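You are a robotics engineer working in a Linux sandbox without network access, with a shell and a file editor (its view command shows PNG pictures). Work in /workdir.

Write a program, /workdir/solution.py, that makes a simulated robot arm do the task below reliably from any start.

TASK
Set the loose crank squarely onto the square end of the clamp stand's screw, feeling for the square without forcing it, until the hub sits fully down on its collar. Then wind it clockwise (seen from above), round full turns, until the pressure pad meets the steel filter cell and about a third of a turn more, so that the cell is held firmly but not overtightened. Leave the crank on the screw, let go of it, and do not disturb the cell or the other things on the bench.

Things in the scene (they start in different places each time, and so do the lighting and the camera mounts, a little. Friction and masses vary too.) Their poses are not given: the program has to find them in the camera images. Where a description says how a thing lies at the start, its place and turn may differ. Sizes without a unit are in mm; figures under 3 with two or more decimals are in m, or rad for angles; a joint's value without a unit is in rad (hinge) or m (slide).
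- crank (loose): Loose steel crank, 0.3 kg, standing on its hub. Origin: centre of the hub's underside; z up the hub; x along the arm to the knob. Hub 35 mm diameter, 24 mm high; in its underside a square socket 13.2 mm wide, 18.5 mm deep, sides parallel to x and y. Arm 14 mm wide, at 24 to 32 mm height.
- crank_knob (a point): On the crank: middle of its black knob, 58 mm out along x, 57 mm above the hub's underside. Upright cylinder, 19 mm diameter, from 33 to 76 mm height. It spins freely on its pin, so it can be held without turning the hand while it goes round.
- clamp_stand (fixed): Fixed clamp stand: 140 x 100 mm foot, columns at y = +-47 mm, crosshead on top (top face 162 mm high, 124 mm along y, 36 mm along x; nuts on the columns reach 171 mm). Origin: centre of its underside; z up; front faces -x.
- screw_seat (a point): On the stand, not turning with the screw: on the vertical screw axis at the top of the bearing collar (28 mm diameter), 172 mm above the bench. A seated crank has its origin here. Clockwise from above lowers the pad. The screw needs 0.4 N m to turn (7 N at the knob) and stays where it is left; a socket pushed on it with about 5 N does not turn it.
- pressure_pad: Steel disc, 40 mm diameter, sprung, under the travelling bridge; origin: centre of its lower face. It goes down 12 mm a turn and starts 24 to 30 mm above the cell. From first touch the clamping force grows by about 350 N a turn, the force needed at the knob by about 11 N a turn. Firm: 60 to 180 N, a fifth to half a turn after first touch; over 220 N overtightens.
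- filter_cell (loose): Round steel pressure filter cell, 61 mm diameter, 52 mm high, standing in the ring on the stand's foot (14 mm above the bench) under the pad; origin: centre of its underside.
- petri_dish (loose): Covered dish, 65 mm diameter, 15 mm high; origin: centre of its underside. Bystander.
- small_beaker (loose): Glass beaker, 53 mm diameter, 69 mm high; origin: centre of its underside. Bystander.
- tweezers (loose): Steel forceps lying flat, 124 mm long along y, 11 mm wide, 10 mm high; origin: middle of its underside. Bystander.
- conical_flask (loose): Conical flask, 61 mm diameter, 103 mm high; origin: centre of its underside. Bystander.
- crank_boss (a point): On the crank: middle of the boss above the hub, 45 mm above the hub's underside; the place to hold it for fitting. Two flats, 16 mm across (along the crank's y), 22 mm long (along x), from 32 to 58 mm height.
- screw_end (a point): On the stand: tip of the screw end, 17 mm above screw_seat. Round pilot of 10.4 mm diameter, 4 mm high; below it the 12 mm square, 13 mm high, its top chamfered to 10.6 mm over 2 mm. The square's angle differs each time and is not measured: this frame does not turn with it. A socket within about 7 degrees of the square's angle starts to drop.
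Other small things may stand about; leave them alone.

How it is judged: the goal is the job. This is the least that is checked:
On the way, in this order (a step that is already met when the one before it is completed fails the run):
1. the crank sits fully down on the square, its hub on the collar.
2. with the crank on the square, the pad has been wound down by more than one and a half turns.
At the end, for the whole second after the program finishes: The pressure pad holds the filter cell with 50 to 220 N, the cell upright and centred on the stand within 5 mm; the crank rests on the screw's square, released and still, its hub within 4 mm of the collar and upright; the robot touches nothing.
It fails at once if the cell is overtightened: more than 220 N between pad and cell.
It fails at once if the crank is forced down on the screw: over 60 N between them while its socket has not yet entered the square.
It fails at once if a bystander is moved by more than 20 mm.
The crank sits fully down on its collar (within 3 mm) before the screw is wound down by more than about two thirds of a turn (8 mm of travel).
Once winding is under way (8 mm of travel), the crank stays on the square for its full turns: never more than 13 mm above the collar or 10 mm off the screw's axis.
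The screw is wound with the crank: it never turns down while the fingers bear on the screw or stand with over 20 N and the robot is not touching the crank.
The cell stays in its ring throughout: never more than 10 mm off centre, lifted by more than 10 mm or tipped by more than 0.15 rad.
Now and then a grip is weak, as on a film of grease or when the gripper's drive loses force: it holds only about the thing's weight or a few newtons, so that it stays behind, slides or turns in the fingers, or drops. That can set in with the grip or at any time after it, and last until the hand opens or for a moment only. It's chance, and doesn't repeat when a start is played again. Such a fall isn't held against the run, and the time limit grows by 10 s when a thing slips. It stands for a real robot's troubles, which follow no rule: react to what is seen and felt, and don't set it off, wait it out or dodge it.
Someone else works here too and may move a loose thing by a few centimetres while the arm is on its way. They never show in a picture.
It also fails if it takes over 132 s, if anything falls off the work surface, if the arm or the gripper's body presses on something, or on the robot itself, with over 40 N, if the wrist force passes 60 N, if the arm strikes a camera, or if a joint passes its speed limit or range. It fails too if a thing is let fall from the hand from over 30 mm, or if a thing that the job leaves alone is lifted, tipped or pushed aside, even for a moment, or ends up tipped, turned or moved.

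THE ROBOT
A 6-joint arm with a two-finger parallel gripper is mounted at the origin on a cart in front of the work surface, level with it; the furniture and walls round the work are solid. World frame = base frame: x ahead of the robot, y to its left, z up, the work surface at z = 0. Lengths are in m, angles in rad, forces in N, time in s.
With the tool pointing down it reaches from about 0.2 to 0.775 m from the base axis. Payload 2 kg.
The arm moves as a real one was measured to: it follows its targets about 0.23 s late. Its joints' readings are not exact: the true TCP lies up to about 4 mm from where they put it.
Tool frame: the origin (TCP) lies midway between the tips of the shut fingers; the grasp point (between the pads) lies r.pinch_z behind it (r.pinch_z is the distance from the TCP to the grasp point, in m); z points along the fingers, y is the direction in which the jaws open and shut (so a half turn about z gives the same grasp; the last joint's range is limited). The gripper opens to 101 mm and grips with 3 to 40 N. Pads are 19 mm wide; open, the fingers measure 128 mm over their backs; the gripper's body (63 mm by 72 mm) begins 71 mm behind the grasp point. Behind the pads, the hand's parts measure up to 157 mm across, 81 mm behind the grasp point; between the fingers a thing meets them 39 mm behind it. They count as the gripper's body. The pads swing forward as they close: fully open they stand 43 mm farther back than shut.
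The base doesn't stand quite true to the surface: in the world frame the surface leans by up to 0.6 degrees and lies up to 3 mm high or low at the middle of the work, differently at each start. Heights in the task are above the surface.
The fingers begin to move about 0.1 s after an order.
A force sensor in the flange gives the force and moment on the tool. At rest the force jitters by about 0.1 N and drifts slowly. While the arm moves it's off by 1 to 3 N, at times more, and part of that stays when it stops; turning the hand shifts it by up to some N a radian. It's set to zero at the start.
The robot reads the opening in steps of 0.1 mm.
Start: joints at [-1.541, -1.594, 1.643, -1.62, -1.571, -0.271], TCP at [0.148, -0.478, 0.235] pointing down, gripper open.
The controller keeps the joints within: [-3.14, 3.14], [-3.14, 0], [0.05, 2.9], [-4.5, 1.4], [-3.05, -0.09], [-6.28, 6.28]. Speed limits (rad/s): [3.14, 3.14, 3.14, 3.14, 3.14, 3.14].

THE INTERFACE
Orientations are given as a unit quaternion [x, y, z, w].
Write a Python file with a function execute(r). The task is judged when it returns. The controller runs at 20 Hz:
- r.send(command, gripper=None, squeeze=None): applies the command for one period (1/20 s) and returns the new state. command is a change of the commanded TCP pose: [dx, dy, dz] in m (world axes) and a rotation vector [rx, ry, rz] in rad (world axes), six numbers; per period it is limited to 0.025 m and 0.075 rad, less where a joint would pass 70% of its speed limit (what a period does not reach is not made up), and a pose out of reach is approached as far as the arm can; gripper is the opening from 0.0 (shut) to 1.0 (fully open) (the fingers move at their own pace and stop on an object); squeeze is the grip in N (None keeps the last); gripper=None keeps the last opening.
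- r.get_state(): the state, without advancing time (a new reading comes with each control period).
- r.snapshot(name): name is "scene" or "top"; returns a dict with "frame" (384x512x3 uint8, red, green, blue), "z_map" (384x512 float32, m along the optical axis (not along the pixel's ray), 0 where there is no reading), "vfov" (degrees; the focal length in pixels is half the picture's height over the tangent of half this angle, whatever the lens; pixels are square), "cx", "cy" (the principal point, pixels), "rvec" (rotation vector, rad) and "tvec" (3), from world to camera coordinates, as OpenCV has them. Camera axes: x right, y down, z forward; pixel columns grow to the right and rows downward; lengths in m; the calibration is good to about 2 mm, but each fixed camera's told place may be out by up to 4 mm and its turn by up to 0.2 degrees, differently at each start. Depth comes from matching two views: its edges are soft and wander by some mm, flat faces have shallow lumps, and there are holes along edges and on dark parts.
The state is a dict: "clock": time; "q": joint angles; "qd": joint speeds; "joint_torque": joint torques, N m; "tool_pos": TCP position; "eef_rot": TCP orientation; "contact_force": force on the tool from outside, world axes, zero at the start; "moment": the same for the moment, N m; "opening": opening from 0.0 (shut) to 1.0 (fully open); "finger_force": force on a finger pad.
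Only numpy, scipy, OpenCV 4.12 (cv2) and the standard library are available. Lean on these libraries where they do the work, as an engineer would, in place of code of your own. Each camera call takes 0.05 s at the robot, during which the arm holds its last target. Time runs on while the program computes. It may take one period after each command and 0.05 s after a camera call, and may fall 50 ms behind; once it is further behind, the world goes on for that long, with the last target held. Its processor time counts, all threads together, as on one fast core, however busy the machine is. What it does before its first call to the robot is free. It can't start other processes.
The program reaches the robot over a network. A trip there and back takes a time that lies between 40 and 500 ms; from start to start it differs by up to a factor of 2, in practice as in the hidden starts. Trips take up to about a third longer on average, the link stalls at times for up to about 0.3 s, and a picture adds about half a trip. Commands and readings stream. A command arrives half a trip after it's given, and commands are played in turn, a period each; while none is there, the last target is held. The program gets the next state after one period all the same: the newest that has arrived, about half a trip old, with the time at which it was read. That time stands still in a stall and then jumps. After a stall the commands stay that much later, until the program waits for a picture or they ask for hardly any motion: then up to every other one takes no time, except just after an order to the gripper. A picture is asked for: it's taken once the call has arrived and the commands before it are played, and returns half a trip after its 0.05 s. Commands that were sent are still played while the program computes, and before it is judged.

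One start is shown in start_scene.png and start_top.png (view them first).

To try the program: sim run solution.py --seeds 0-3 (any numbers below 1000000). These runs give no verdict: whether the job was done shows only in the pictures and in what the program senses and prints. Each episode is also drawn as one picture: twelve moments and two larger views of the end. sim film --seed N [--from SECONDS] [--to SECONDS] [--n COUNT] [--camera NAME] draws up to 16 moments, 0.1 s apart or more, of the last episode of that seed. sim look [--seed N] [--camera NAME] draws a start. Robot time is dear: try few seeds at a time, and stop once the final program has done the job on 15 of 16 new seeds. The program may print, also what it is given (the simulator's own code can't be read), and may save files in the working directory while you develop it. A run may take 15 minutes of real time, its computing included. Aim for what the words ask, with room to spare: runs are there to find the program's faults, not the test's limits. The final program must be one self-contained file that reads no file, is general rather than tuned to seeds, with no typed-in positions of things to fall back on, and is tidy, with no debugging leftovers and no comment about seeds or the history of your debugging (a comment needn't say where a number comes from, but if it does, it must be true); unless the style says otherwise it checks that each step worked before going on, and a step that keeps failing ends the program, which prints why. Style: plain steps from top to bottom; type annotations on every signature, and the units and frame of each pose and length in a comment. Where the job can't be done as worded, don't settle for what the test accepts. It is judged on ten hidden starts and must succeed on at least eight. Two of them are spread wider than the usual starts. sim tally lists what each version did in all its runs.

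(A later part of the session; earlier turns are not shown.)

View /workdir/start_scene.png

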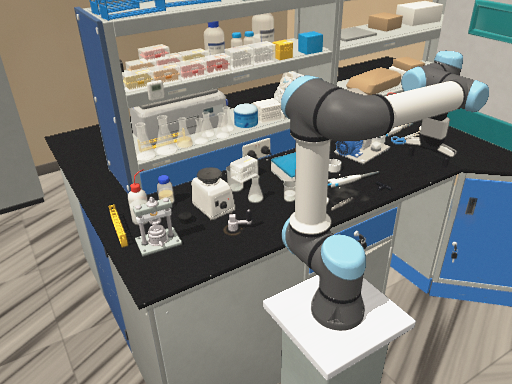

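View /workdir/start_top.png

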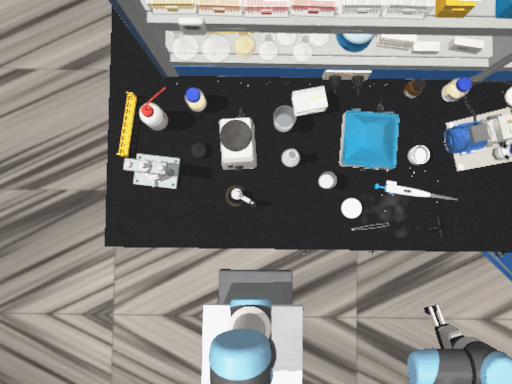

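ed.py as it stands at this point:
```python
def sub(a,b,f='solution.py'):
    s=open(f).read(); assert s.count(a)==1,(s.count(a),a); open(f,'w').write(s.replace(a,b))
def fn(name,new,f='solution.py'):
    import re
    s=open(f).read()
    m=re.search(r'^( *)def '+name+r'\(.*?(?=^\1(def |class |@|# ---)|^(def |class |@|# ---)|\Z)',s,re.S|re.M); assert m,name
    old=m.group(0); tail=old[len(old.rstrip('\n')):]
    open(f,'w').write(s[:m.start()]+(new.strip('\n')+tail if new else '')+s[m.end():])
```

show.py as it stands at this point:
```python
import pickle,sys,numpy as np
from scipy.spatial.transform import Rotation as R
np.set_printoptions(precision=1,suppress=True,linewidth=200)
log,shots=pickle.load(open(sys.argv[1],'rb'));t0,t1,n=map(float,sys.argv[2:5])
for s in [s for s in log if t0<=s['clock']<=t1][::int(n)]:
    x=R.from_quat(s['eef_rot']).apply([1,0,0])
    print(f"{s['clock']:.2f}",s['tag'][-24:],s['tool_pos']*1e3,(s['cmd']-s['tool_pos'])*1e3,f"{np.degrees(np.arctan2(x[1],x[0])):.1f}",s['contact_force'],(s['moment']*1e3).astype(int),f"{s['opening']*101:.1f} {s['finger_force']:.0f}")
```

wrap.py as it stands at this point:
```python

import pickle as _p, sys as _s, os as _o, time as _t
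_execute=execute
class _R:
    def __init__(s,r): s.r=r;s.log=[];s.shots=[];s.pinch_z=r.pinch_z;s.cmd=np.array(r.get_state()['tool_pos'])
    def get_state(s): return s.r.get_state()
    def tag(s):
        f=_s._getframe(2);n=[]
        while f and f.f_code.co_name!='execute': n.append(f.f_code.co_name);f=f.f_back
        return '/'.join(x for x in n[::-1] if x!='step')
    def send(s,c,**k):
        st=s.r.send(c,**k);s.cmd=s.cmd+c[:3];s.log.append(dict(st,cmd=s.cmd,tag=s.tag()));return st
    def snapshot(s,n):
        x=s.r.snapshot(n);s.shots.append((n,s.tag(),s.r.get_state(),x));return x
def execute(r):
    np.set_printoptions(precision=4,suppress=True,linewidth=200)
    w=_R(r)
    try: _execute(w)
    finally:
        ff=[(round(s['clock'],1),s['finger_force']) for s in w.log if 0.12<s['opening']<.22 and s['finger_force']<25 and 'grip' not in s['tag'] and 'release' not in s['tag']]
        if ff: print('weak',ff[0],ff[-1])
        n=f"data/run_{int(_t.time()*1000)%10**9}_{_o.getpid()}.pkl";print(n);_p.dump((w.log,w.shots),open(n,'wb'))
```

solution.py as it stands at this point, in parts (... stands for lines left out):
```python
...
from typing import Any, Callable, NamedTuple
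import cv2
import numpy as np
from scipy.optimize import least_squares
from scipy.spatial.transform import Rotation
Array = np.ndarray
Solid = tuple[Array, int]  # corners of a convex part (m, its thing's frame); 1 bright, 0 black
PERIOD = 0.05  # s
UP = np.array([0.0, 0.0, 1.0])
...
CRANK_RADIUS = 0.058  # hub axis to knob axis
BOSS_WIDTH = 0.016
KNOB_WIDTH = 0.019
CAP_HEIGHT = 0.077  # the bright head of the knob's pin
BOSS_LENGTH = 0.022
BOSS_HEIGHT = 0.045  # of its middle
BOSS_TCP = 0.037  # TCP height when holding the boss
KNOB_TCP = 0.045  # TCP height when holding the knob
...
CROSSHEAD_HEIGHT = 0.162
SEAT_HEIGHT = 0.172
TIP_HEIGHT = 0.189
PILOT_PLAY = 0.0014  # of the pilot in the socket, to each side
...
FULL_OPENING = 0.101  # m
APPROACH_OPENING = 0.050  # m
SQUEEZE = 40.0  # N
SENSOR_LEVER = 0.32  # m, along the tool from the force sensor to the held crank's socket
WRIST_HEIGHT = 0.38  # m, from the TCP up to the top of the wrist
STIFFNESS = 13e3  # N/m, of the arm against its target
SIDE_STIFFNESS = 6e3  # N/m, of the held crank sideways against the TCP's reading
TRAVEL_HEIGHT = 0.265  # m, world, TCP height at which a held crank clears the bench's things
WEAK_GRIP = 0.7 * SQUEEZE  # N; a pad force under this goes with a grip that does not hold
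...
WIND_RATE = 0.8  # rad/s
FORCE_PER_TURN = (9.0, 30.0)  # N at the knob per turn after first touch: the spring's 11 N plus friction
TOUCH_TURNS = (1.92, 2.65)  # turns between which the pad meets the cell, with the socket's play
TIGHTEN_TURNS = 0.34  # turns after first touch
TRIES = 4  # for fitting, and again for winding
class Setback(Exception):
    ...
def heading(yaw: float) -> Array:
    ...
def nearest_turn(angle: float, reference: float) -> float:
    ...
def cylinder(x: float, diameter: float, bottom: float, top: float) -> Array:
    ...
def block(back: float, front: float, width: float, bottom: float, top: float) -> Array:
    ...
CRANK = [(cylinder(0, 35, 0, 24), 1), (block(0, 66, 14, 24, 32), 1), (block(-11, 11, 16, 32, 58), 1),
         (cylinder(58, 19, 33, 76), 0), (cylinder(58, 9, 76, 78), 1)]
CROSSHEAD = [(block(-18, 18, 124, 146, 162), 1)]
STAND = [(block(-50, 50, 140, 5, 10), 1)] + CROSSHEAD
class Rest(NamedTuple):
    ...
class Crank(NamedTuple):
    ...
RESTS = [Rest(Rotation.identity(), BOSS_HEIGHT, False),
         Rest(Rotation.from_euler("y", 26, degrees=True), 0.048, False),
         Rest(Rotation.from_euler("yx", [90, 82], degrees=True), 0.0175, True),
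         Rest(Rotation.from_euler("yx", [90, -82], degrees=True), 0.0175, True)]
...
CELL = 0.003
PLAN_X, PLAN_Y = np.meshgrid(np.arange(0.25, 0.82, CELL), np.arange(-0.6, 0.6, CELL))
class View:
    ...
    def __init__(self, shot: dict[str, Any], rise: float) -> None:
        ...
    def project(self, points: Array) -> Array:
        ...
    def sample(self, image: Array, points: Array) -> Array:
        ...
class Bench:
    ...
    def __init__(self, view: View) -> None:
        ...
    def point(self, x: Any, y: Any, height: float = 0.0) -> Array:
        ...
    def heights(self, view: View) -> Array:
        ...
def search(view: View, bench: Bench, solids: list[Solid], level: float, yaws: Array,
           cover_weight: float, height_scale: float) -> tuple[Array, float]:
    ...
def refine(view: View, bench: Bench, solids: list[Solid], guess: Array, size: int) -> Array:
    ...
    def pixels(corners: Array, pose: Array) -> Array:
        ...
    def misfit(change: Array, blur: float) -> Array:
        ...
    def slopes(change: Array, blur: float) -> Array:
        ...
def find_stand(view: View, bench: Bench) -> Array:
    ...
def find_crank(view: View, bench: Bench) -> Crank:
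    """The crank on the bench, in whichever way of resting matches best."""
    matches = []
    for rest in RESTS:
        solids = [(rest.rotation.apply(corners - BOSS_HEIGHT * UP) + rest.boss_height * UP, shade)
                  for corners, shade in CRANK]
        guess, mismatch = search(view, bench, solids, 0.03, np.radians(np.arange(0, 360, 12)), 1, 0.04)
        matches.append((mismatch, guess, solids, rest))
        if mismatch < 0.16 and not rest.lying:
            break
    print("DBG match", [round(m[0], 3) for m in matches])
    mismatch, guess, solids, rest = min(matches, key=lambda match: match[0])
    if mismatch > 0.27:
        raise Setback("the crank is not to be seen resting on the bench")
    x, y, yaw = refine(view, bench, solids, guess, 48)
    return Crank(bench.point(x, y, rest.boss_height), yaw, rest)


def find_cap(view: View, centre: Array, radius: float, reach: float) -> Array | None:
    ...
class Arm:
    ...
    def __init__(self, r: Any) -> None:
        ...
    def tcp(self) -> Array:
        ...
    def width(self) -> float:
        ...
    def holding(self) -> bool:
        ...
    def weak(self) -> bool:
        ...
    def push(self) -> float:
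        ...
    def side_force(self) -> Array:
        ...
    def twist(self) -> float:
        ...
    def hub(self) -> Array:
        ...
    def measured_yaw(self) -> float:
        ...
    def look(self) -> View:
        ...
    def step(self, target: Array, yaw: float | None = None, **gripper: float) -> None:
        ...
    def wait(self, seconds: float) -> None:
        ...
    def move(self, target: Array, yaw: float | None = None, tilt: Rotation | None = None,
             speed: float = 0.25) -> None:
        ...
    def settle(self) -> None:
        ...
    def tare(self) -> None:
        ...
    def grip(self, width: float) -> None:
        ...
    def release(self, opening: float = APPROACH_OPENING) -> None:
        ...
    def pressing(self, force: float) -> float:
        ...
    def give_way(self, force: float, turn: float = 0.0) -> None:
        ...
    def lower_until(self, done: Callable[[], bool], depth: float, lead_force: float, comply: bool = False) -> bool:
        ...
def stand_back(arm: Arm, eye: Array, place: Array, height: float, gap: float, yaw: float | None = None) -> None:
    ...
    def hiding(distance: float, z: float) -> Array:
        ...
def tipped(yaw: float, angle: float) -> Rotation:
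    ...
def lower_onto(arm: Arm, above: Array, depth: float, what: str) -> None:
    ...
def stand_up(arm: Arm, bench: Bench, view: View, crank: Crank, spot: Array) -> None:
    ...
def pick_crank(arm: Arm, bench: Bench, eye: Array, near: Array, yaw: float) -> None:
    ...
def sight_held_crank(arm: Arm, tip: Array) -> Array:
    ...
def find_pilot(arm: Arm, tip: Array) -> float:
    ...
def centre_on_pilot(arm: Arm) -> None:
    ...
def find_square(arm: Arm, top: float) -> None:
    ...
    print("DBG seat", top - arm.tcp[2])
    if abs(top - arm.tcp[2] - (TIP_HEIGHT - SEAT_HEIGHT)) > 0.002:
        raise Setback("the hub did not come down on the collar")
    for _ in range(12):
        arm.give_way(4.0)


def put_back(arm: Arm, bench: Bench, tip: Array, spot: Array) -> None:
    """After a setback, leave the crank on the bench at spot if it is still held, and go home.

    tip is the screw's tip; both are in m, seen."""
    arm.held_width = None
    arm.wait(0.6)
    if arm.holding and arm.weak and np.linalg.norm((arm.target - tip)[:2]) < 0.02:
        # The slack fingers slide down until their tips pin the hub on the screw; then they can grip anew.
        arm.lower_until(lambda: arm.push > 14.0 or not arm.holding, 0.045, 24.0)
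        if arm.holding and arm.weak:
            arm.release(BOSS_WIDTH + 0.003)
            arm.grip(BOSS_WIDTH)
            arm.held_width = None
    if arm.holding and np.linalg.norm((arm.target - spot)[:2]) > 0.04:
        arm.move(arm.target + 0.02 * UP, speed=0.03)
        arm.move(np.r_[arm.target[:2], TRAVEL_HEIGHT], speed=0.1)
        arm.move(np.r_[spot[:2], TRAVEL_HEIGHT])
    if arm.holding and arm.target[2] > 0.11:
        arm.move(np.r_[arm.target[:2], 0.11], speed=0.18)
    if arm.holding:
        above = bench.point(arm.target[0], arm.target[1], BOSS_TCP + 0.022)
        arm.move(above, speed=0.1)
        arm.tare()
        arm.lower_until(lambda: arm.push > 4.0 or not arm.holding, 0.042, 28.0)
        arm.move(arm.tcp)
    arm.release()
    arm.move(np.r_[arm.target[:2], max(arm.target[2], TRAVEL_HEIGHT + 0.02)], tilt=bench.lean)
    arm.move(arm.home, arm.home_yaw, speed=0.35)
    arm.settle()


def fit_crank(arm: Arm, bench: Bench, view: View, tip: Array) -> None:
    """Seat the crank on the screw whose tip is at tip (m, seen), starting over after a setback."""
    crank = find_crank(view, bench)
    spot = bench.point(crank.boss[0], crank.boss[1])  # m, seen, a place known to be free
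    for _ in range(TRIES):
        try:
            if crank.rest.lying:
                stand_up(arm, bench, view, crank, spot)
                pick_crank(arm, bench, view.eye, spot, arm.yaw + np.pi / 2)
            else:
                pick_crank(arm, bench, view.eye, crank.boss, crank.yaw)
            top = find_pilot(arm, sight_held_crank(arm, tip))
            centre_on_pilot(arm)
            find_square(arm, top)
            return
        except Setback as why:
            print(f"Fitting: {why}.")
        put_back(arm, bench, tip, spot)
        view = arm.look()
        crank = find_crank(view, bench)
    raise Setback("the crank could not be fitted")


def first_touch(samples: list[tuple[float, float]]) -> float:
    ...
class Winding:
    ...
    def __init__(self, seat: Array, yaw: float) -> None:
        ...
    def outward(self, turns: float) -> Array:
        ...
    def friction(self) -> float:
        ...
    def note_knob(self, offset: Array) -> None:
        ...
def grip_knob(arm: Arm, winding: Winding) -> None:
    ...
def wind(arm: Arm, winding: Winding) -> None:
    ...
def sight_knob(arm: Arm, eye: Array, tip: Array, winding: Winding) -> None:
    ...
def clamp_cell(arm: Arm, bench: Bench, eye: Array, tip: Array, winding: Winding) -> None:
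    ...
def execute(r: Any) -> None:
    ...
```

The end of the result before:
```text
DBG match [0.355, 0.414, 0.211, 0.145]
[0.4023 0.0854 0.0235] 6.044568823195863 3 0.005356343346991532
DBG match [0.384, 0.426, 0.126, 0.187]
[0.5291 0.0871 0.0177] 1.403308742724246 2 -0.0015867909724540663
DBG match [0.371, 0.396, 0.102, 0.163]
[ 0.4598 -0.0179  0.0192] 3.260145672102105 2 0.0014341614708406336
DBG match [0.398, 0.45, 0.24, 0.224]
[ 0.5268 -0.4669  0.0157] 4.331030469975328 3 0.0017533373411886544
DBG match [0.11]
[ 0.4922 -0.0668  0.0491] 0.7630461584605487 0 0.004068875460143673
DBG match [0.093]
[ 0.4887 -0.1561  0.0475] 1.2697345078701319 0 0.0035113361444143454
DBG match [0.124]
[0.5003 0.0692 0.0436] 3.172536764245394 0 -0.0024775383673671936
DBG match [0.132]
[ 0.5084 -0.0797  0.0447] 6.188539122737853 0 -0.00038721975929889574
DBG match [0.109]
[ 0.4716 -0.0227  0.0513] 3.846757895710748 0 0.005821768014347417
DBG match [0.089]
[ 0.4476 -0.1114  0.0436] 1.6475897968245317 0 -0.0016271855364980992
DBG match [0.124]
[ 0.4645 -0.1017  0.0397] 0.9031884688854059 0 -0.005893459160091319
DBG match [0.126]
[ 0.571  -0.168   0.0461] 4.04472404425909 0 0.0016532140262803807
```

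```bash
cd /workdir; python3 - <<'E'
from ed import *
sub('''        matches.append((mismatch, guess, solids, rest))
        if mismatch < 0.16 and not rest.lying:
            break
    print("DBG match", [round(m[0], 3) for m in matches])
    mismatch, guess, solids, rest = min(matches, key=lambda match: match[0])
    if mismatch > 0.27:
        raise Setback("the crank is not to be seen resting on the bench")
''','''        print("DBG match", round(mismatch, 3))
        if mismatch < (0.19 if rest.lying else 0.28):  # a lying crank looks more like other things
            matches.append((mismatch, guess, solids, rest))
        if mismatch < 0.16 and not rest.lying:
            break
    if not matches:
        raise Setback("the crank is not to be seen resting on the bench")
    _, guess, solids, rest = min(matches, key=lambda match: match[0])
''')
sub('''        st=s.r.send(c,**k);''','''        t=s.tag()
        for f in FAULTS:
            if t.endswith(f[0]) and f[1]>=0:
                f[1]-=1
                if f[1]<0: print('FAULT',f,s.r.get_state()['clock']);k.update(f[2])
        st=s.r.send(c,**k);''','wrap.py')
E
cat > go.sh <<'E'
f=dev$$.py; (cat solution.py; echo "FAULTS=[$2]"; cat wrap.py) > $f; sim run $f --seeds $1; rm $f
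E
sh go.sh 4; sh go.sh 7 "['sight_held_crank/move',12,dict(gripper=.19)]"; sh go.sh 6 "['find_pilot',15,dict(squeeze=3)]";  sh go.sh 1 "['/wind',350,dict(squeeze=3)]"
```

```text
seed 4: ran (60.84 s, 1.06 s of it while the program computed)
  peaks (forces smoothed over 0.04 s; joint_speed as a share of its limit): {'wrist_N': 21.21, 'joint_speed': 0.59}
  printed:
    DBG match 0.111
    DBG match 0.124
    DBG pick [ 0.4645 -0.1018  0.0428] 0.9060139721407349
    DBG sight [-0.0036 -0.0019 -0.0022  0.0002] [-0.005   0.0004  0.0028] [ 0.      0.0004  0.0001  0.     -0.0001 -0.    ]
    DBG top 0.0005497834579648309
    DBG drop [0.0002 0.0009 0.0002] [-0.1607 -0.5004  0.    ]
    DBG centre [ 0.0004 -0.0011] [-0.8571 -5.9933] [3.7883 0.7736]
    DBG square 0.0
    DBG seat 0.016851999001309653
    DBG seated 32.65
    DBG wound 2.420032398173911 2.420000000000012 [ 0.0002 -0.0003  0.0456] [ 2.348  13.1426] 8.130706005331096
    DBG knob 2.3729760550827383 0.058054983337692406
    Done: 2.42 turns, the last 0.34 on the cell; knob force up 5.0 N.
    data/run_226224925_1745.pkl
seed 4 drawn, picture: /workdir/pics/film_25_4.png
1 run
seed 7: ran (22.67 s, 3.55 s of it while the program computed)
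  peaks (forces smoothed over 0.04 s; joint_speed as a share of its limit): {'wrist_N': 5.46, 'joint_speed': 0.54}
  printed:
    DBG match 0.121
    DBG match 0.105
    DBG pick [ 0.5709 -0.168   0.0453] 4.045143414711917
    FAULT ['sight_held_crank/move', -1, {'gripper': 0.19}] 9.6
    Fitting: the grip gave way.
    DBG match 0.389
    DBG match 0.435
    DBG match 0.238
    DBG match 0.159
    Fitting: the fallen crank lies too near other things to be gripped.
    DBG match 0.384
    DBG match 0.46
    DBG match 0.233
    DBG match 0.223
    Stopped: the crank is not to be seen resting on the bench.
    weak (10.0, 0.0) (10.6, 0.0)
    data/run_226254761_1768.pkl
seed 7 drawn, picture: /workdir/pics/film_26_7.png
1 run
seed 6: ran (107.17 s, 3.51 s of it while the program computed)
  peaks (forces smoothed over 0.04 s; joint_speed as a share of its limit): {'wrist_N': 22.88, 'joint_speed': 0.56}
  printed:
    DBG match 0.116
    DBG match 0.156
    DBG pick [ 0.4715 -0.0227  0.0485] 3.846126639521444
    DBG sight [-0.004  -0.0023 -0.0051 -0.0041] [-0.0018 -0.0041 -0.0031] [ 0.0005 -0.0005  0.      0.0004  0.0002 -0.0003]
    DBG top 0.0010877082685426809
    FAULT ['find_pilot', -1, {'squeeze': 3}] 18.8417
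    Fitting: the grip gave way.
    DBG match 0.175
    DBG match 0.346
    DBG match 0.214
    DBG match 0.204
    DBG match 0.169
    DBG match 0.375
    DBG match 0.212
    DBG match 0.204
    DBG pick [ 0.468  -0.0239  0.0485] 0.08795047061169545
    DBG sight [-0.001  -0.0053 -0.0005 -0.0033] [-0.0026 -0.0036  0.0023] [-0.0003  0.0003 -0.      0.0001  0.0002 -0.0001]
    DBG top 0.0010726284001118525
    DBG drop [-0.      0.0009  0.0005] [ 0.0248 -0.4873  0.    ]
    DBG centre [-0.     -0.0008] [-2.2832 -4.9706] [1.9788 0.4285]
    DBG square 0.6667305756671329
    DBG seat 0.016898138730819495
    DBG seated 77.725
    DBG wound 2.560041065486859 2.560000000000009 [-0.0012 -0.0007  0.0457] [ 2.4889 13.5648] 8.280936655300751
    DBG knob 2.511875816943966 0.05726912298545829
    Done: 2.56 turns, the last 0.34 on the cell; knob force up 5.3 N.
    weak (19.1, 0.0) (24.5, 5.306666785472771)
    data/run_226385349_1791.pkl
seed 6 drawn, picture: /workdir/pics/film_27_6.png
1 run
seed 1: ran (72.62 s, 1.01 s of it while the program computed)
  peaks (forces smoothed over 0.04 s; joint_speed as a share of its limit): {'wrist_N': 18.25, 'joint_speed': 0.55}
  printed:
    DBG match 0.146
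    DBG match 0.121
    DBG pick [0.5003 0.0692 0.0447] 3.1737145624708814
    DBG sight [-0.0084  0.0067 -0.0101  0.0024] [-0.0051  0.0027 -0.005 ] [-0.     -0.0008  0.     -0.0002 -0.      0.0002]
    DBG top 4.5259764546778936e-05
    DBG drop [ 0.0001  0.0009 -0.0003] [ 0.0393 -0.4924  0.    ]
    DBG centre [ 0.0001 -0.0011] [-1.6892 -5.698 ] [2.3582 0.4992]
    DBG square 0.0
    DBG seat 0.01687024454388167
    DBG seated 34.175
    FAULT ['/wind', -1, {'squeeze': 3}] 55.275
    Winding: the grip gave way.
    DBG knob 2.1203310911073956 0.05827643567318547
    DBG wound 2.590325368108121 2.5900000000000083 [-0.0005 -0.0008  0.0451] [ 2.5386 13.8097] 8.199261757377025
    DBG knob 2.5476344073737422 0.05778371789029007
    Done: 2.59 turns, the last 0.34 on the cell; knob force up 5.6 N.
    weak (55.7, 0.4443441051989794) (55.7, 0.4443441051989794)
    data/run_226466500_1821.pkl
seed 1 drawn, picture: /workdir/pics/film_28_1.png
1 run
```

```bash
cd /workdir; python3 - <<'E'
import pickle,cv2,numpy as np
T=[]
for f,ks in(('run_226254761_1768',(2,3)),('run_226385349_1791',(1,4))):
    log,sh=pickle.load(open(f'data/{f}.pkl','rb'))
    T.append(np.hstack([cv2.resize(sh[k][3]['frame'][100:260,130:400,::-1],None,fx=3,fy=3) for k in ks]))
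cv2.imwrite('o.png',np.vstack(T))
E
python3 show.py data/run_226385349_1791.pkl 18.5 47 10
```

View /workdir/o.png

```text
18.50 fit_crank/find_pilot [462.1 314.  230.3] [-0.1 -0.1 -0.4] 5.1 [-6.  -1.8  7.3] [-318  870 -108] 14.6 36
19.00 fit_crank/find_pilot [462.1 314.  230.3] [ 0.1 -1.1 -0.4] 5.1 [-5.8 -1.4  5.8] [-222  758 -106] 14.6 36
19.50 fit_crank/put_back/wait [462.2 312.9 230. ] [-0.  -0.3 -0. ] 5.1 [-3.4 -0.1  0.4] [108  25 -96] 15.9 3
20.00 ank/put_back/lower_until [462.2 312.7 229.9] [-0.  -0.1 -1.6] 5.1 [-3.2 -0.2  0.5] [112  37 -98] 15.9 3
20.50 ank/put_back/lower_until [462.6 312.9 229.3] [-0.4 -0.2 -1.5] 5.1 [-3.3 -0.   8.7] [188 -54 -87] 15.9 4
21.00 ank/put_back/lower_until [462.6 312.9 228.6] [-0.5 -0.2 -1.5] 5.1 [-3.5 -0.   8.6] [179 -93 -87] 15.9 4
21.50 ank/put_back/lower_until [462.6 312.9 227.9] [-0.5 -0.2 -1.5] 5.1 [-3.3 -0.1  8.7] [170 -98 -90] 15.9 4
21.99 ank/put_back/lower_until [462.6 312.9 227.2] [-0.5 -0.2 -1.5] 5.1 [-3.   0.1  8.5] [ 157 -101  -82] 15.9 4
22.49 ank/put_back/lower_until [462.6 312.8 226.5] [-0.5 -0.2 -1.5] 5.1 [-3.1 -0.   8.5] [ 166  -89 -101] 15.9 4
22.99 ank/put_back/lower_until [462.6 312.8 225.8] [-0.5 -0.2 -1.5] 5.1 [-3.1  0.2  8.4] [ 130  -95 -104] 15.9 4
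23.50 ank/put_back/lower_until [462.6 312.8 225.1] [-0.5 -0.2 -1.5] 5.1 [-3.7 -0.1  8.4] [ 116  -87 -102] 15.9 4
24.00 ank/put_back/lower_until [462.6 312.8 224.4] [-0.5 -0.2 -1.5] 5.1 [-3.1 -0.1  8.2] [111 -95 -91] 15.9 4
24.50 ank/put_back/lower_until [462.7 312.8 223.8] [-0.5 -0.2 -1.5] 5.1 [-3.7 -0.9 10.8] [  16  102 -104] 15.9 5
24.99 fit_crank/put_back/grip [462.5 312.9 223.1] [-0.3 -0.2 -0.9] 5.1 [-3.8 -0.7  8.2] [ 112  284 -107] 18.9 4
25.50 fit_crank/put_back/grip [463.1 313.2 223.7] [-0.9 -0.5 -1.4] 5.1 [-1.6  1.7 14. ] [ 783 -587  -68] 15.0 36
26.00 fit_crank/put_back/move [462.9 313.2 223.7] [-0.7 -0.6 10.7] 5.1 [-2.5  2.2 12.6] [ 947 -155  -88] 15.0 39
26.50 fit_crank/put_back/move [462.1 312.6 235.2] [ 0.1  0.  24.1] 5.1 [-4.1 -0.8 -3.4] [-19  85 -86] 15.0 36
27.00 fit_crank/put_back/move [462.2 312.2 259. ] [  1.8 -67.1   6. ] 5.1 [-3.5 -0.3 -3.6] [ 64  91 -81] 15.0 36
27.50 fit_crank/put_back/move [465.7 230.6 264.9] [   3.5 -169.5    0.1] 5.1 [-4.4  0.2 -4. ] [121 105 -99] 15.0 36
27.99 fit_crank/put_back/move [471.4  57.4 264.9] [  0.2 -80.1  -1.1] 5.1 [-2.8 -3.9 -2.8] [-142   98  -84] 15.0 36
28.50 fit_crank/put_back/move [471.7 -20.1 256.9] [ -0.2  -2.6 -95.9] 5.1 [-4.1 -0.9 -1.2] [-83 114 -88] 15.0 36
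29.00 fit_crank/put_back/move [472.5 -23.  155.3] [ -0.9   0.3 -55.1] 5.1 [-5.4 -0.2 -3.8] [-52 101 -87] 15.0 36
29.50 ank/put_back/tare/settle [471.7 -22.8  93.7] [ -0.2   0.1 -31.3] 5.1 [-4.  -1.  -0.7] [-38 109 -80] 15.0 36
29.99 ank/put_back/tare/settle [471.3 -22.6  63.1] [ 0.2 -0.1 -0.7] 5.1 [-3.8 -0.7 -2.3] [ -39  116 -108] 15.0 36
30.50 fit_crank/put_back/tare [471.3 -22.6  62.3] [ 0.2 -0.1  0.2] 5.1 [-3.8 -0.8 -2.5] [-25 119 -95] 15.0 36
31.00 ank/put_back/lower_until [471.3 -22.6  61.7] [ 0.2 -0.1 -1.4] 5.1 [-3.9 -0.7 -2.5] [-32 135 -99] 15.0 36
31.50 ank/put_back/lower_until [471.3 -22.6  59.5] [ 0.2 -0.1 -1.7] 5.1 [-4.3 -0.8 -2.6] [ -39  115 -115] 15.0 36
32.00 ank/put_back/lower_until [471.3 -22.6  57.4] [ 0.2 -0.1 -1.7] 5.1 [-4.3 -0.7 -2.7] [ -27  116 -105] 15.0 36
32.49 ank/put_back/lower_until [471.3 -22.6  55.3] [ 0.2 -0.1 -1.8] 5.1 [-3.7 -0.6 -2.2] [ -30  126 -103] 15.0 36
32.99 ank/put_back/lower_until [471.3 -22.6  53.1] [ 0.2 -0.1 -1.8] 5.1 [-3.9 -0.6 -2.7] [-36 113 -98] 15.0 36
33.50 ank/put_back/lower_until [471.3 -22.6  51. ] [ 0.2 -0.1 -1.7] 5.1 [-3.8 -0.7 -2. ] [-57 120 -75] 15.0 36
34.00 ank/put_back/lower_until [471.3 -22.6  48.9] [ 0.2 -0.1 -1.7] 5.1 [-3.9 -0.8 -1.7] [-51 119 -95] 15.0 36
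34.49 ank/put_back/lower_until [471.3 -22.6  46.8] [ 0.2 -0.1 -1.7] 5.1 [-3.6 -0.5 -2.4] [-24  96 -98] 15.0 36
35.00 ank/put_back/lower_until [471.3 -22.6  44.6] [ 0.2 -0.1 -1.7] 5.1 [-4.  -0.8 -2.8] [ -33  112 -100] 15.0 36
35.50 ank/put_back/lower_until [471.3 -22.6  42.5] [ 0.2 -0.1 -1.7] 5.1 [-3.7 -0.4 -2.8] [-16 105 -86] 15.0 36
35.99 ank/put_back/lower_until [471.3 -22.6  40.4] [ 0.2 -0.1 -1.8] 5.1 [-3.9 -0.7 -2.9] [ -26  106 -103] 15.0 36
36.50 ank/put_back/lower_until [471.3 -22.6  38.2] [ 0.2 -0.1 -1.7] 5.1 [-3.8 -0.7 -2.8] [ -37  101 -103] 15.0 36
36.99 ank/put_back/lower_until [471.3 -22.6  36.2] [ 0.2 -0.1 -1.8] 5.1 [-3.4 -1.1 -2.6] [-26 101 -86] 15.0 36
37.49 fit_crank/put_back/move [471.7 -22.8  34.6] [-0.2  0.1 -0.7] 5.1 [-6.7 -0.8 10.4] [ 204 1079  -76] 15.0 39
38.00 t_crank/put_back/release [471.7 -22.8  34.5] [-0.1  0.1  0.5] 5.1 [-4.1 -0.8 -0.4] [ 19 179 -94] 16.3 0
38.50 fit_crank/put_back/move [471.6 -22.7  34.9] [ 0.   0.  21.7] 5.1 [-3.9 -1.2  0.1] [-30  93 -95] 50.0 0
38.99 fit_crank/put_back/move [472.1 -22.9  71.8] [ -0.5   0.2 150.7] 5.1 [-3.6  0.7 -2.5] [  -4   96 -103] 50.0 0
39.50 fit_crank/put_back/move [473.9 -23.5 232.1] [-5.9 -4.2 52.4] 5.1 [-2.5 -0.4  1.8] [ -15   90 -102] 50.0 0
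40.00 fit_crank/put_back/move [463.5 -34.5 282.5] [-54.  -75.6  -7.1] 3.1 [-2.1 -0.3  0.4] [ 62  49 -92] 50.0 0
40.49 fit_crank/put_back/move [ 402.1 -123.4  274.3] [ -97.9 -134.7  -15.2] -11.9 [-1.7 -1.4  1.6] [ 40  44 -69] 50.0 0
40.98 fit_crank/put_back/move [ 301.  -267.9  258.3] [ -99.3 -134.4  -15. ] -36.6 [-1.1 -1.7  1.3] [-218  179  -34] 50.0 0
41.50 fit_crank/put_back/move [ 211.3 -392.2  244.8] [-61.5 -83.1  -9.6] -58.0 [-1.3 -0.3 -1.8] [-18  34 -14] 50.0 0
42.00 it_crank/put_back/settle [ 154.1 -469.7  235.9] [-5.9 -7.8 -0.9] -71.4 [-0.6 -1.  -0.4] [-50  46 -10] 50.0 0
44.19 ck_crank/stand_back/move [ 148.1 -477.5  235. ] [ 2.4  4.8 -0.4] -72.8 [0.2 0.3 0.1] [  9 -25 -10] 50.0 0
44.68 ck_crank/stand_back/move [ 153.5 -467.   234.1] [36.8 73.9 -5.6] -71.0 [-0.5 -1.2 -1.3] [-74  48  10] 50.0 0
45.19 ck_crank/stand_back/move [ 198.  -379.7  228.1] [ 64.2 131.1 -10.6] -56.1 [-2.4 -0.8  1.2] [-38  86  -9] 50.0 0
45.67 ck_crank/stand_back/move [ 269.3 -240.3  217.3] [ 65.  136.1 -10.9] -32.4 [-2.7  0.8 -0.3] [ -1 126 -25] 50.0 0
46.19 ck_crank/stand_back/move [340.1 -96.9 205.9] [33.8 72.4 -5.5] -7.9 [-1.4 -0.4 -0.4] [ 46 177 -38] 50.0 0
46.69 ck_crank/stand_back/move [373.6 -25.9 200.1] [  2.7   6.2 -86.6] 4.1 [-3.9 -0.3  0.1] [ 20 238 -96] 50.0 0
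```

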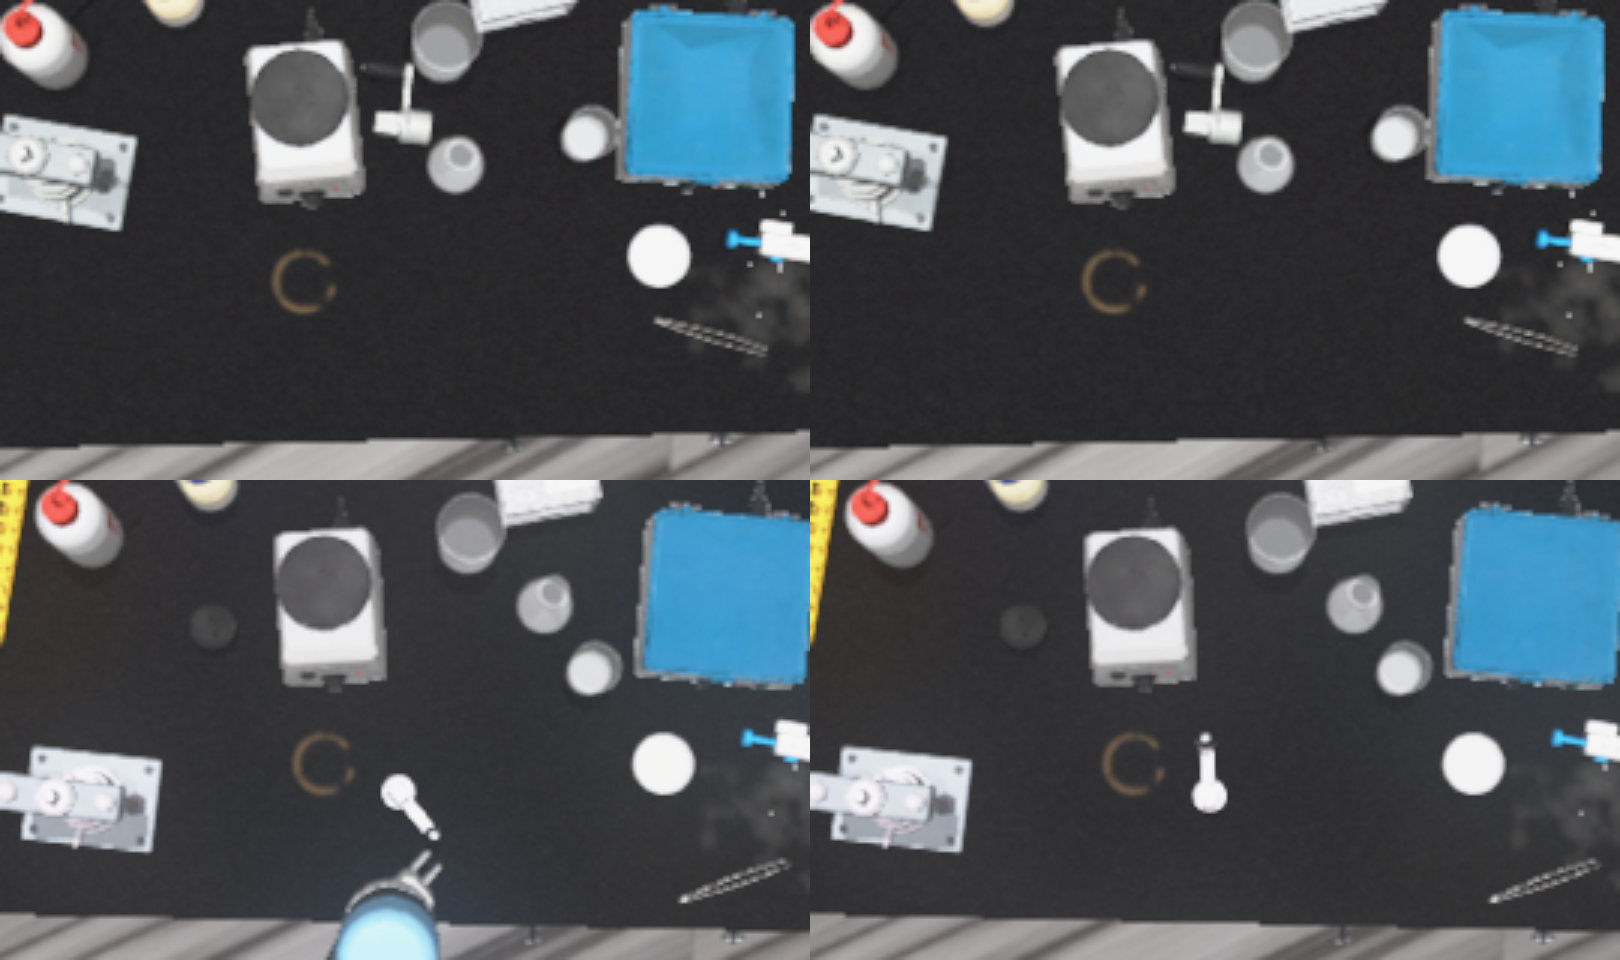

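```bash
cd /workdir; python3 - <<'E'
from ed import *
sub('''tip: Array, spot: Array) -> None:
    """After a setback, leave the crank on the bench at spot if it is still held, and go home.

    tip is the screw's tip; both are in m, seen."""''','''tip: Array, spot: Array, yaw: float) -> None:
    """After a setback, leave the crank on the bench at spot and yaw if it is still held, and go home.

    tip is the screw's tip; both are in m, seen."""''')
sub("arm.move(np.r_[spot[:2], TRAVEL_HEIGHT])","arm.move(np.r_[spot[:2], TRAVEL_HEIGHT], nearest_turn(yaw, arm.home_yaw))")
sub("spot = bench.point(crank.boss[0], crank.boss[1])  # m, seen, a place known to be free","spot, spot_yaw = bench.point(crank.boss[0], crank.boss[1]), crank.yaw  # m, seen: known to be free")
sub("put_back(arm, bench, tip, spot)","put_back(arm, bench, tip, spot, spot_yaw)")
E
sh go.sh 5-6 "['sight_held_crank/move',8,dict(gripper=.19)]"
```

```text
seed 5: ran (20.19 s, 2.38 s of it while the program computed)
  peaks (forces smoothed over 0.04 s; joint_speed as a share of its limit): {'wrist_N': 8.8, 'joint_speed': 0.34}
  printed:
    DBG match 0.106
    DBG match 0.097
    DBG pick [ 0.4475 -0.1113  0.0445] 1.64796392979994
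    FAULT ['sight_held_crank/move', -1, {'gripper': 0.19}] 11.2417
    Fitting: the grip gave way.
    DBG match 0.351
    DBG match 0.437
    DBG match 0.2
    DBG match 0.218
    Stopped: the crank is not to be seen resting on the bench.
    weak (11.6, 0.0) (12.2, 0.0)
    data/run_226511190_1893.pkl
seed 6: stopped at 36.59 s: the arm or the gripper's body pressed on something with over 40 N (36.59 s, 2.4 s of it while the program computed)
  peaks (forces smoothed over 0.04 s; joint_speed as a share of its limit): {'wrist_N': 21.55, 'joint_speed': 0.69}
  printed:
    DBG match 0.116
    DBG match 0.124
    DBG pick [ 0.4715 -0.0227  0.0485] 3.846134115116568
    FAULT ['sight_held_crank/move', -1, {'gripper': 0.19}] 9.775
    Fitting: the grip gave way.
    DBG match 0.367
    DBG match 0.399
    DBG match 0.189
    DBG match 0.119
    weak (10.1, 18.83685529232025) (10.7, 0.0)
    data/run_226535011_1894.pkl
seed 5 drawn, picture: /workdir/pics/film_30_5.png
seed 6 drawn, picture: /workdir/pics/film_30_6.png
2 run
```

View /workdir/pics/film_30_6.png

```bash
cd /workdir; python3 show.py data/run_226535011_1894.pkl 16 47 8; python3 - <<'E'
import pickle,cv2,numpy as np
T=[]
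for f in('run_226511190_1893','run_226535011_1894'):
    log,sh=pickle.load(open(f'data/{f}.pkl','rb'))
    T.append(cv2.resize(sh[2][3]['frame'][100:280,130:400,::-1],None,fx=3,fy=3))
cv2.imwrite('o.png',np.hstack(T))
print(np.round([s['q'] for s in log[-100::10]],2))
E
```

View /workdir/o.png

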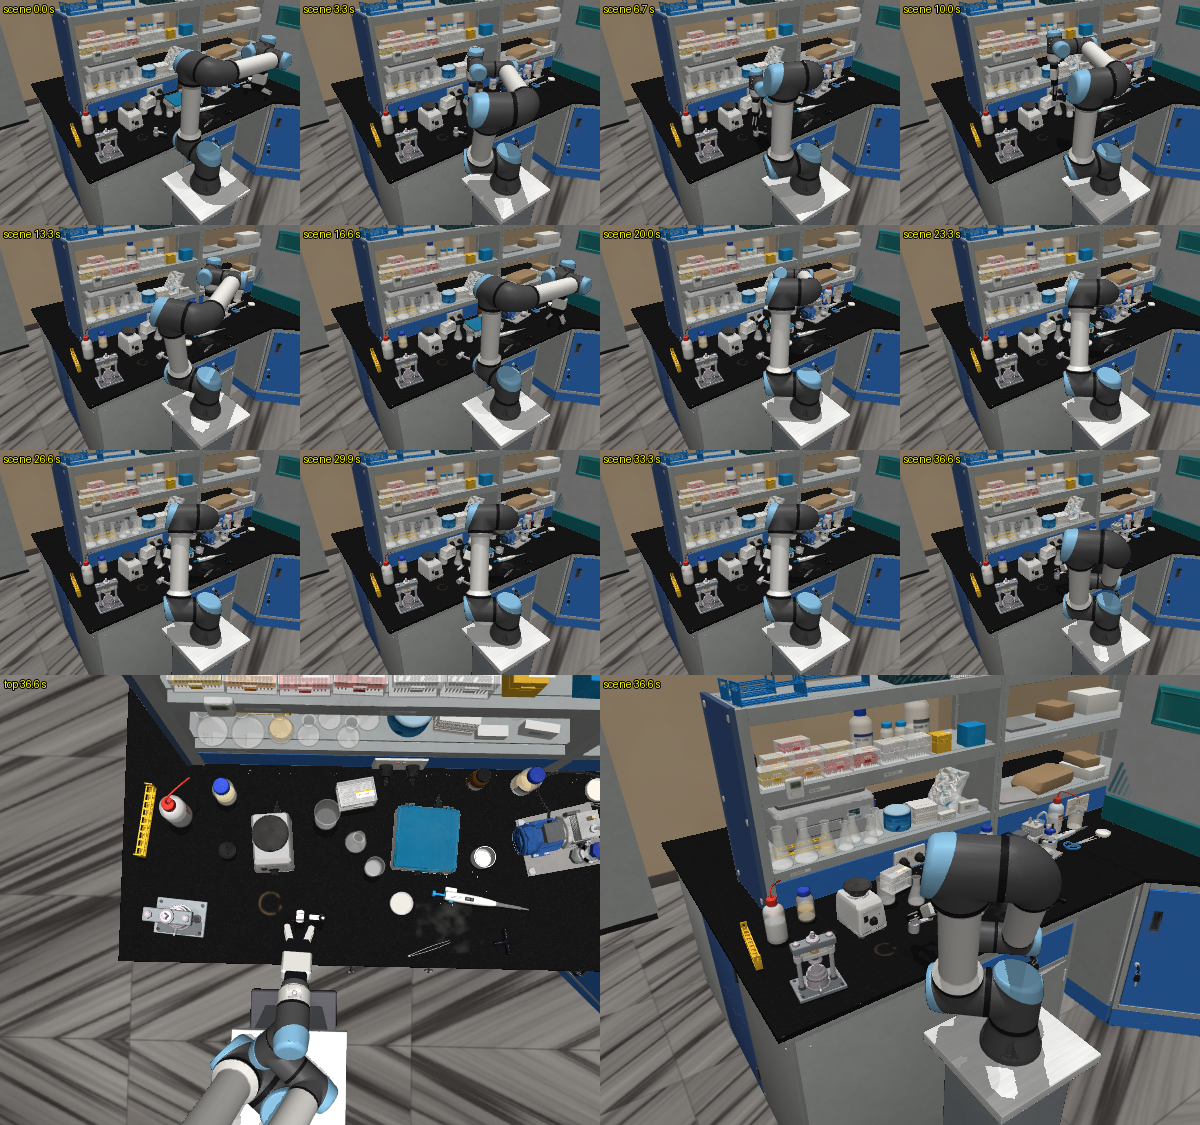

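```text
17.70 fit_crank/stand_up/move [ 148.1 -477.5  235. ] [-2.8 -5.6 -0.7] -72.8 [ 0.3  0.4 -0.4] [ 19 -12  -3] 50.0 0
18.09 fit_crank/stand_up/move [ 149.5 -475.9  234.8] [57.3 64.5 -6.8] -72.7 [-0.4 -0.3 -0.1] [-51  58 -15] 50.0 0
18.50 fit_crank/stand_up/move [ 202.8 -416.5  229.2] [128.9 150.6 -14. ] -71.6 [-1.4  0.5  2.7] [-225   44   26] 50.0 0
18.90 fit_crank/stand_up/move [ 320.4 -283.6  217. ] [126.3 151.9 -13.6] -68.8 [-2.4 -0.4  0.9] [-477 -177    8] 50.0 0
19.30 stand_up/lower_onto/move [ 435.  -147.7  205.7] [50.4 61.1 -6.7] -65.9 [-0.5  1.6  0.3] [-690 -378  -60] 50.0 0
19.70 stand_up/lower_onto/move [483.8 -86.9 199.5] [  1.6   0.2 -37.6] -64.7 [-0.4  1.   2.9] [-814 -393  -10] 50.0 0
20.09 stand_up/lower_onto/move [487.6 -82.3 169.3] [ -2.2  -4.4 -78.4] -64.6 [-0.7  0.1  2.7] [-837 -347   -1] 50.0 0
20.50 stand_up/lower_onto/move [487.5 -82.  109.9] [ -2.2  -4.6 -73.7] -64.6 [-1.2  1.   2. ] [-904 -362   11] 50.0 0
20.88 p/lower_onto/tare/settle [487.7 -82.1  65.2] [ -2.4  -4.5 -36.9] -64.6 [-0.7  0.3  2.4] [-866 -363   -9] 50.0 0
21.30 p/lower_onto/tare/settle [487.4 -81.9  31.7] [-2.1 -4.7 -3.4] -64.6 [-0.4  0.8  1.6] [-886 -355    0] 50.0 0
21.69 p/lower_onto/tare/settle [487.5 -81.9  29.2] [-2.1 -4.7 -0.8] -64.6 [-0.8  0.6  2.3] [-845 -339    4] 50.0 0
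22.10 p/lower_onto/tare/settle [487.5 -81.9  29.1] [-2.1 -4.7 -0.7] -64.6 [-0.7  0.5  2.1] [-854 -338    2] 50.0 0
22.49 er_onto/tare/settle/move [487.5 -81.9  29.1] [-0.7 -3.  -0.9] -64.6 [-0.5  0.6  2.1] [-859 -350    0] 50.0 0
22.90 p/lower_onto/tare/settle [488.4 -80.8  29. ] [-1.5 -4.1 -0.8] -64.6 [-1.   0.8  2. ] [-870 -349    7] 50.0 0
23.30 stand_up/lower_onto/tare [489.  -80.2  28.9] [-2.1 -4.7 -0.7] -64.6 [-1.1  0.3  2.1] [-865 -347   12] 50.0 0
23.70 p/lower_onto/lower_until [489.  -80.1  28.8] [-2.1 -4.7 -2.6] -64.6 [-0.9  0.2  2. ] [-865 -339    8] 50.0 0
24.09 p/lower_onto/lower_until [489.  -80.1  27.1] [-2.1 -4.7 -2.5] -64.6 [-0.6 -0.2  1.5] [-873 -360   15] 50.0 0
24.50 p/lower_onto/lower_until [489.  -80.1  25.6] [-2.1 -4.7 -2.5] -64.6 [-0.6 -0.1  1.7] [-871 -360   12] 50.0 0
24.89 p/lower_onto/lower_until [489.  -80.1  24.2] [-2.1 -4.7 -2.5] -64.6 [-0.4  0.2  1.9] [-864 -354   -2] 50.0 0
25.30 p/lower_onto/lower_until [489.  -80.1  22.7] [-2.1 -4.7 -2.5] -64.6 [-0.6  0.3  2.4] [-848 -343   -7] 50.0 0
25.70 p/lower_onto/lower_until [489.  -80.1  21.3] [-2.1 -4.7 -2.5] -64.6 [-0.7  1.   2.3] [-859 -357   -2] 50.0 0
26.09 p/lower_onto/lower_until [489.  -80.1  19.8] [-2.1 -4.7 -2.4] -64.6 [-0.7  0.2  1.9] [-869 -343    1] 50.0 0
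26.50 p/lower_onto/lower_until [489.  -80.1  18.3] [-2.1 -4.7 -2.5] -64.6 [-0.8  0.4  1.8] [-874 -350    3] 50.0 0
26.89 p/lower_onto/lower_until [489.  -80.1  16.9] [-2.1 -4.7 -2.5] -64.6 [-0.2  0.6  1.9] [-858 -346   15] 50.0 0
27.29 p/lower_onto/lower_until [489.  -80.1  15.4] [-2.1 -4.7 -2.5] -64.6 [-0.7  0.3  2.2] [-858 -341    3] 50.0 0
27.70 p/lower_onto/lower_until [489.  -80.1  13.9] [-2.1 -4.7 -2.5] -64.6 [-0.7  0.6  2. ] [-871 -337   -6] 50.0 0
28.09 p/lower_onto/lower_until [489.  -80.1  12.5] [-2.1 -4.7 -2.5] -64.6 [-0.8  0.8  2.3] [-858 -354    6] 50.0 0
28.50 p/lower_onto/lower_until [489.  -80.1  11. ] [-2.1 -4.7 -2.5] -64.6 [-0.6  0.6  1.9] [-874 -365    1] 50.0 0
28.89 p/lower_onto/lower_until [489.  -80.1   9.5] [-2.1 -4.7 -2.5] -64.6 [-0.6  0.4  1.7] [-870 -356   10] 50.0 0
29.30 p/lower_onto/lower_until [489.  -80.1   8. ] [-2.1 -4.7 -2.5] -64.6 [-1.1  0.4  1.7] [-869 -369   13] 50.0 0
29.69 p/lower_onto/lower_until [489.  -80.1   6.6] [-2.1 -4.7 -2.5] -64.6 [-0.8  0.   1.5] [-868 -369   -7] 50.0 0
30.10 p/lower_onto/lower_until [489.  -80.1   5.1] [-2.1 -4.7 -2.5] -64.6 [-0.6  0.6  1.4] [-864 -342   -3] 50.0 0
30.50 p/lower_onto/lower_until [489.  -80.1   3.6] [-2.1 -4.7 -2.5] -64.6 [-0.6  0.3  1.9] [-868 -340    0] 50.0 0
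30.84 p/lower_onto/lower_until [489.  -80.1   2.4] [-2.1 -4.7 -2.7] -64.6 [-0.3  0.7  1.6] [-864 -345    6] 50.0 0
31.29 p/lower_onto/lower_until [489.  -80.1   0.9] [-2.1 -4.7 -2.6] -64.6 [-0.8  0.6  3.2] [-664 -185   15] 50.0 1
31.69 fit_crank/stand_up/move [489.1 -80.1   0.2] [-2.1 -4.7  6. ] -64.6 [-3.  -0.1 21.5] [1869 2109  438] 50.1 10
32.10 fit_crank/stand_up/grip [489.1 -80.1   5. ] [-2.1 -4.7  1.9] -64.6 [-0.5  0.9  2.1] [-863 -358  -10] 47.9 0
32.49 fit_crank/stand_up/grip [489.1 -80.1   7.5] [-2.1 -4.7 -0.7] -64.6 [0.2 1.3 2.2] [-586 -563 -214] 20.3 41
32.90 fit_crank/stand_up/move [489.1 -80.1   7.6] [-2.1 -4.8  7.4] -64.6 [-0.2  0.9  1.1] [-860 -560 -125] 20.3 41
33.30 fit_crank/stand_up/move [488.8 -80.1  14.8] [-1.9 -4.7 84.4] -64.6 [-1.7  0.8 -0.2] [-1222  -562    -7] 20.3 39
33.69 fit_crank/stand_up/move [489.5 -80.6  84.8] [ -2.6  -4.2 112.5] -64.6 [-1.1 -0.5 -1.9] [-984 -459    4] 20.3 39
34.10 fit_crank/stand_up/move [489.6 -80.4 183.7] [-3.3 -2.3 35.6] -64.5 [-0.9  0.1 -1.7] [-246 -138   -8] 20.3 39
34.49 fit_crank/stand_up/move [488.4 -78.2 217.8] [-9.1 18.3  1.5] -62.6 [-1.1  0.6 -3.6] [-77 -48   2] 20.3 39
34.88 fit_crank/stand_up/move [482.7 -59.6 219.7] [-11.5  26.2  -0.4] -42.6 [-1.2  2.3 -2.3] [-31 -17  -6] 20.3 39
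35.30 fit_crank/stand_up/move [474.4 -32.2 219.8] [-5.   4.8 -5.8] -13.2 [-2.6  0.7 -3.1] [ 40  41 -56] 20.3 39
35.70 fit_crank/stand_up/move [472.  -23.3 214.8] [ -2.5  -4.1 -53.8] -3.3 [-3.1 -0.4 -2.8] [ 17 103 -68] 20.3 39
36.10 fit_crank/stand_up/move [474.5 -24.3 167.4] [ -5.1  -3.2 -59.4] -3.2 [-5.1  0.3 -2.3] [  46 1150  -62] 20.3 39
[[-0.63 -1.09  1.67 -1.6  -1.29  0.42]
 [-0.63 -1.09  1.67 -1.59 -1.3   0.42]
 [-0.63 -1.1   1.66 -1.58 -1.29  0.42]
 [-0.63 -1.1   1.66 -1.58 -1.29  0.42]
 [-0.61 -1.2   1.69 -1.6  -1.33  0.46]
 [-0.5  -1.5   1.71 -1.65 -1.48  0.62]
 [-0.44 -1.6   1.69 -1.66 -1.57  0.66]
 [-0.39 -1.63  1.72 -1.66 -1.57  0.2 ]
 [-0.34 -1.66  1.74 -1.66 -1.57 -0.24]
 [-0.41 -1.86  2.1  -2.07 -1.47 -0.35]]
```

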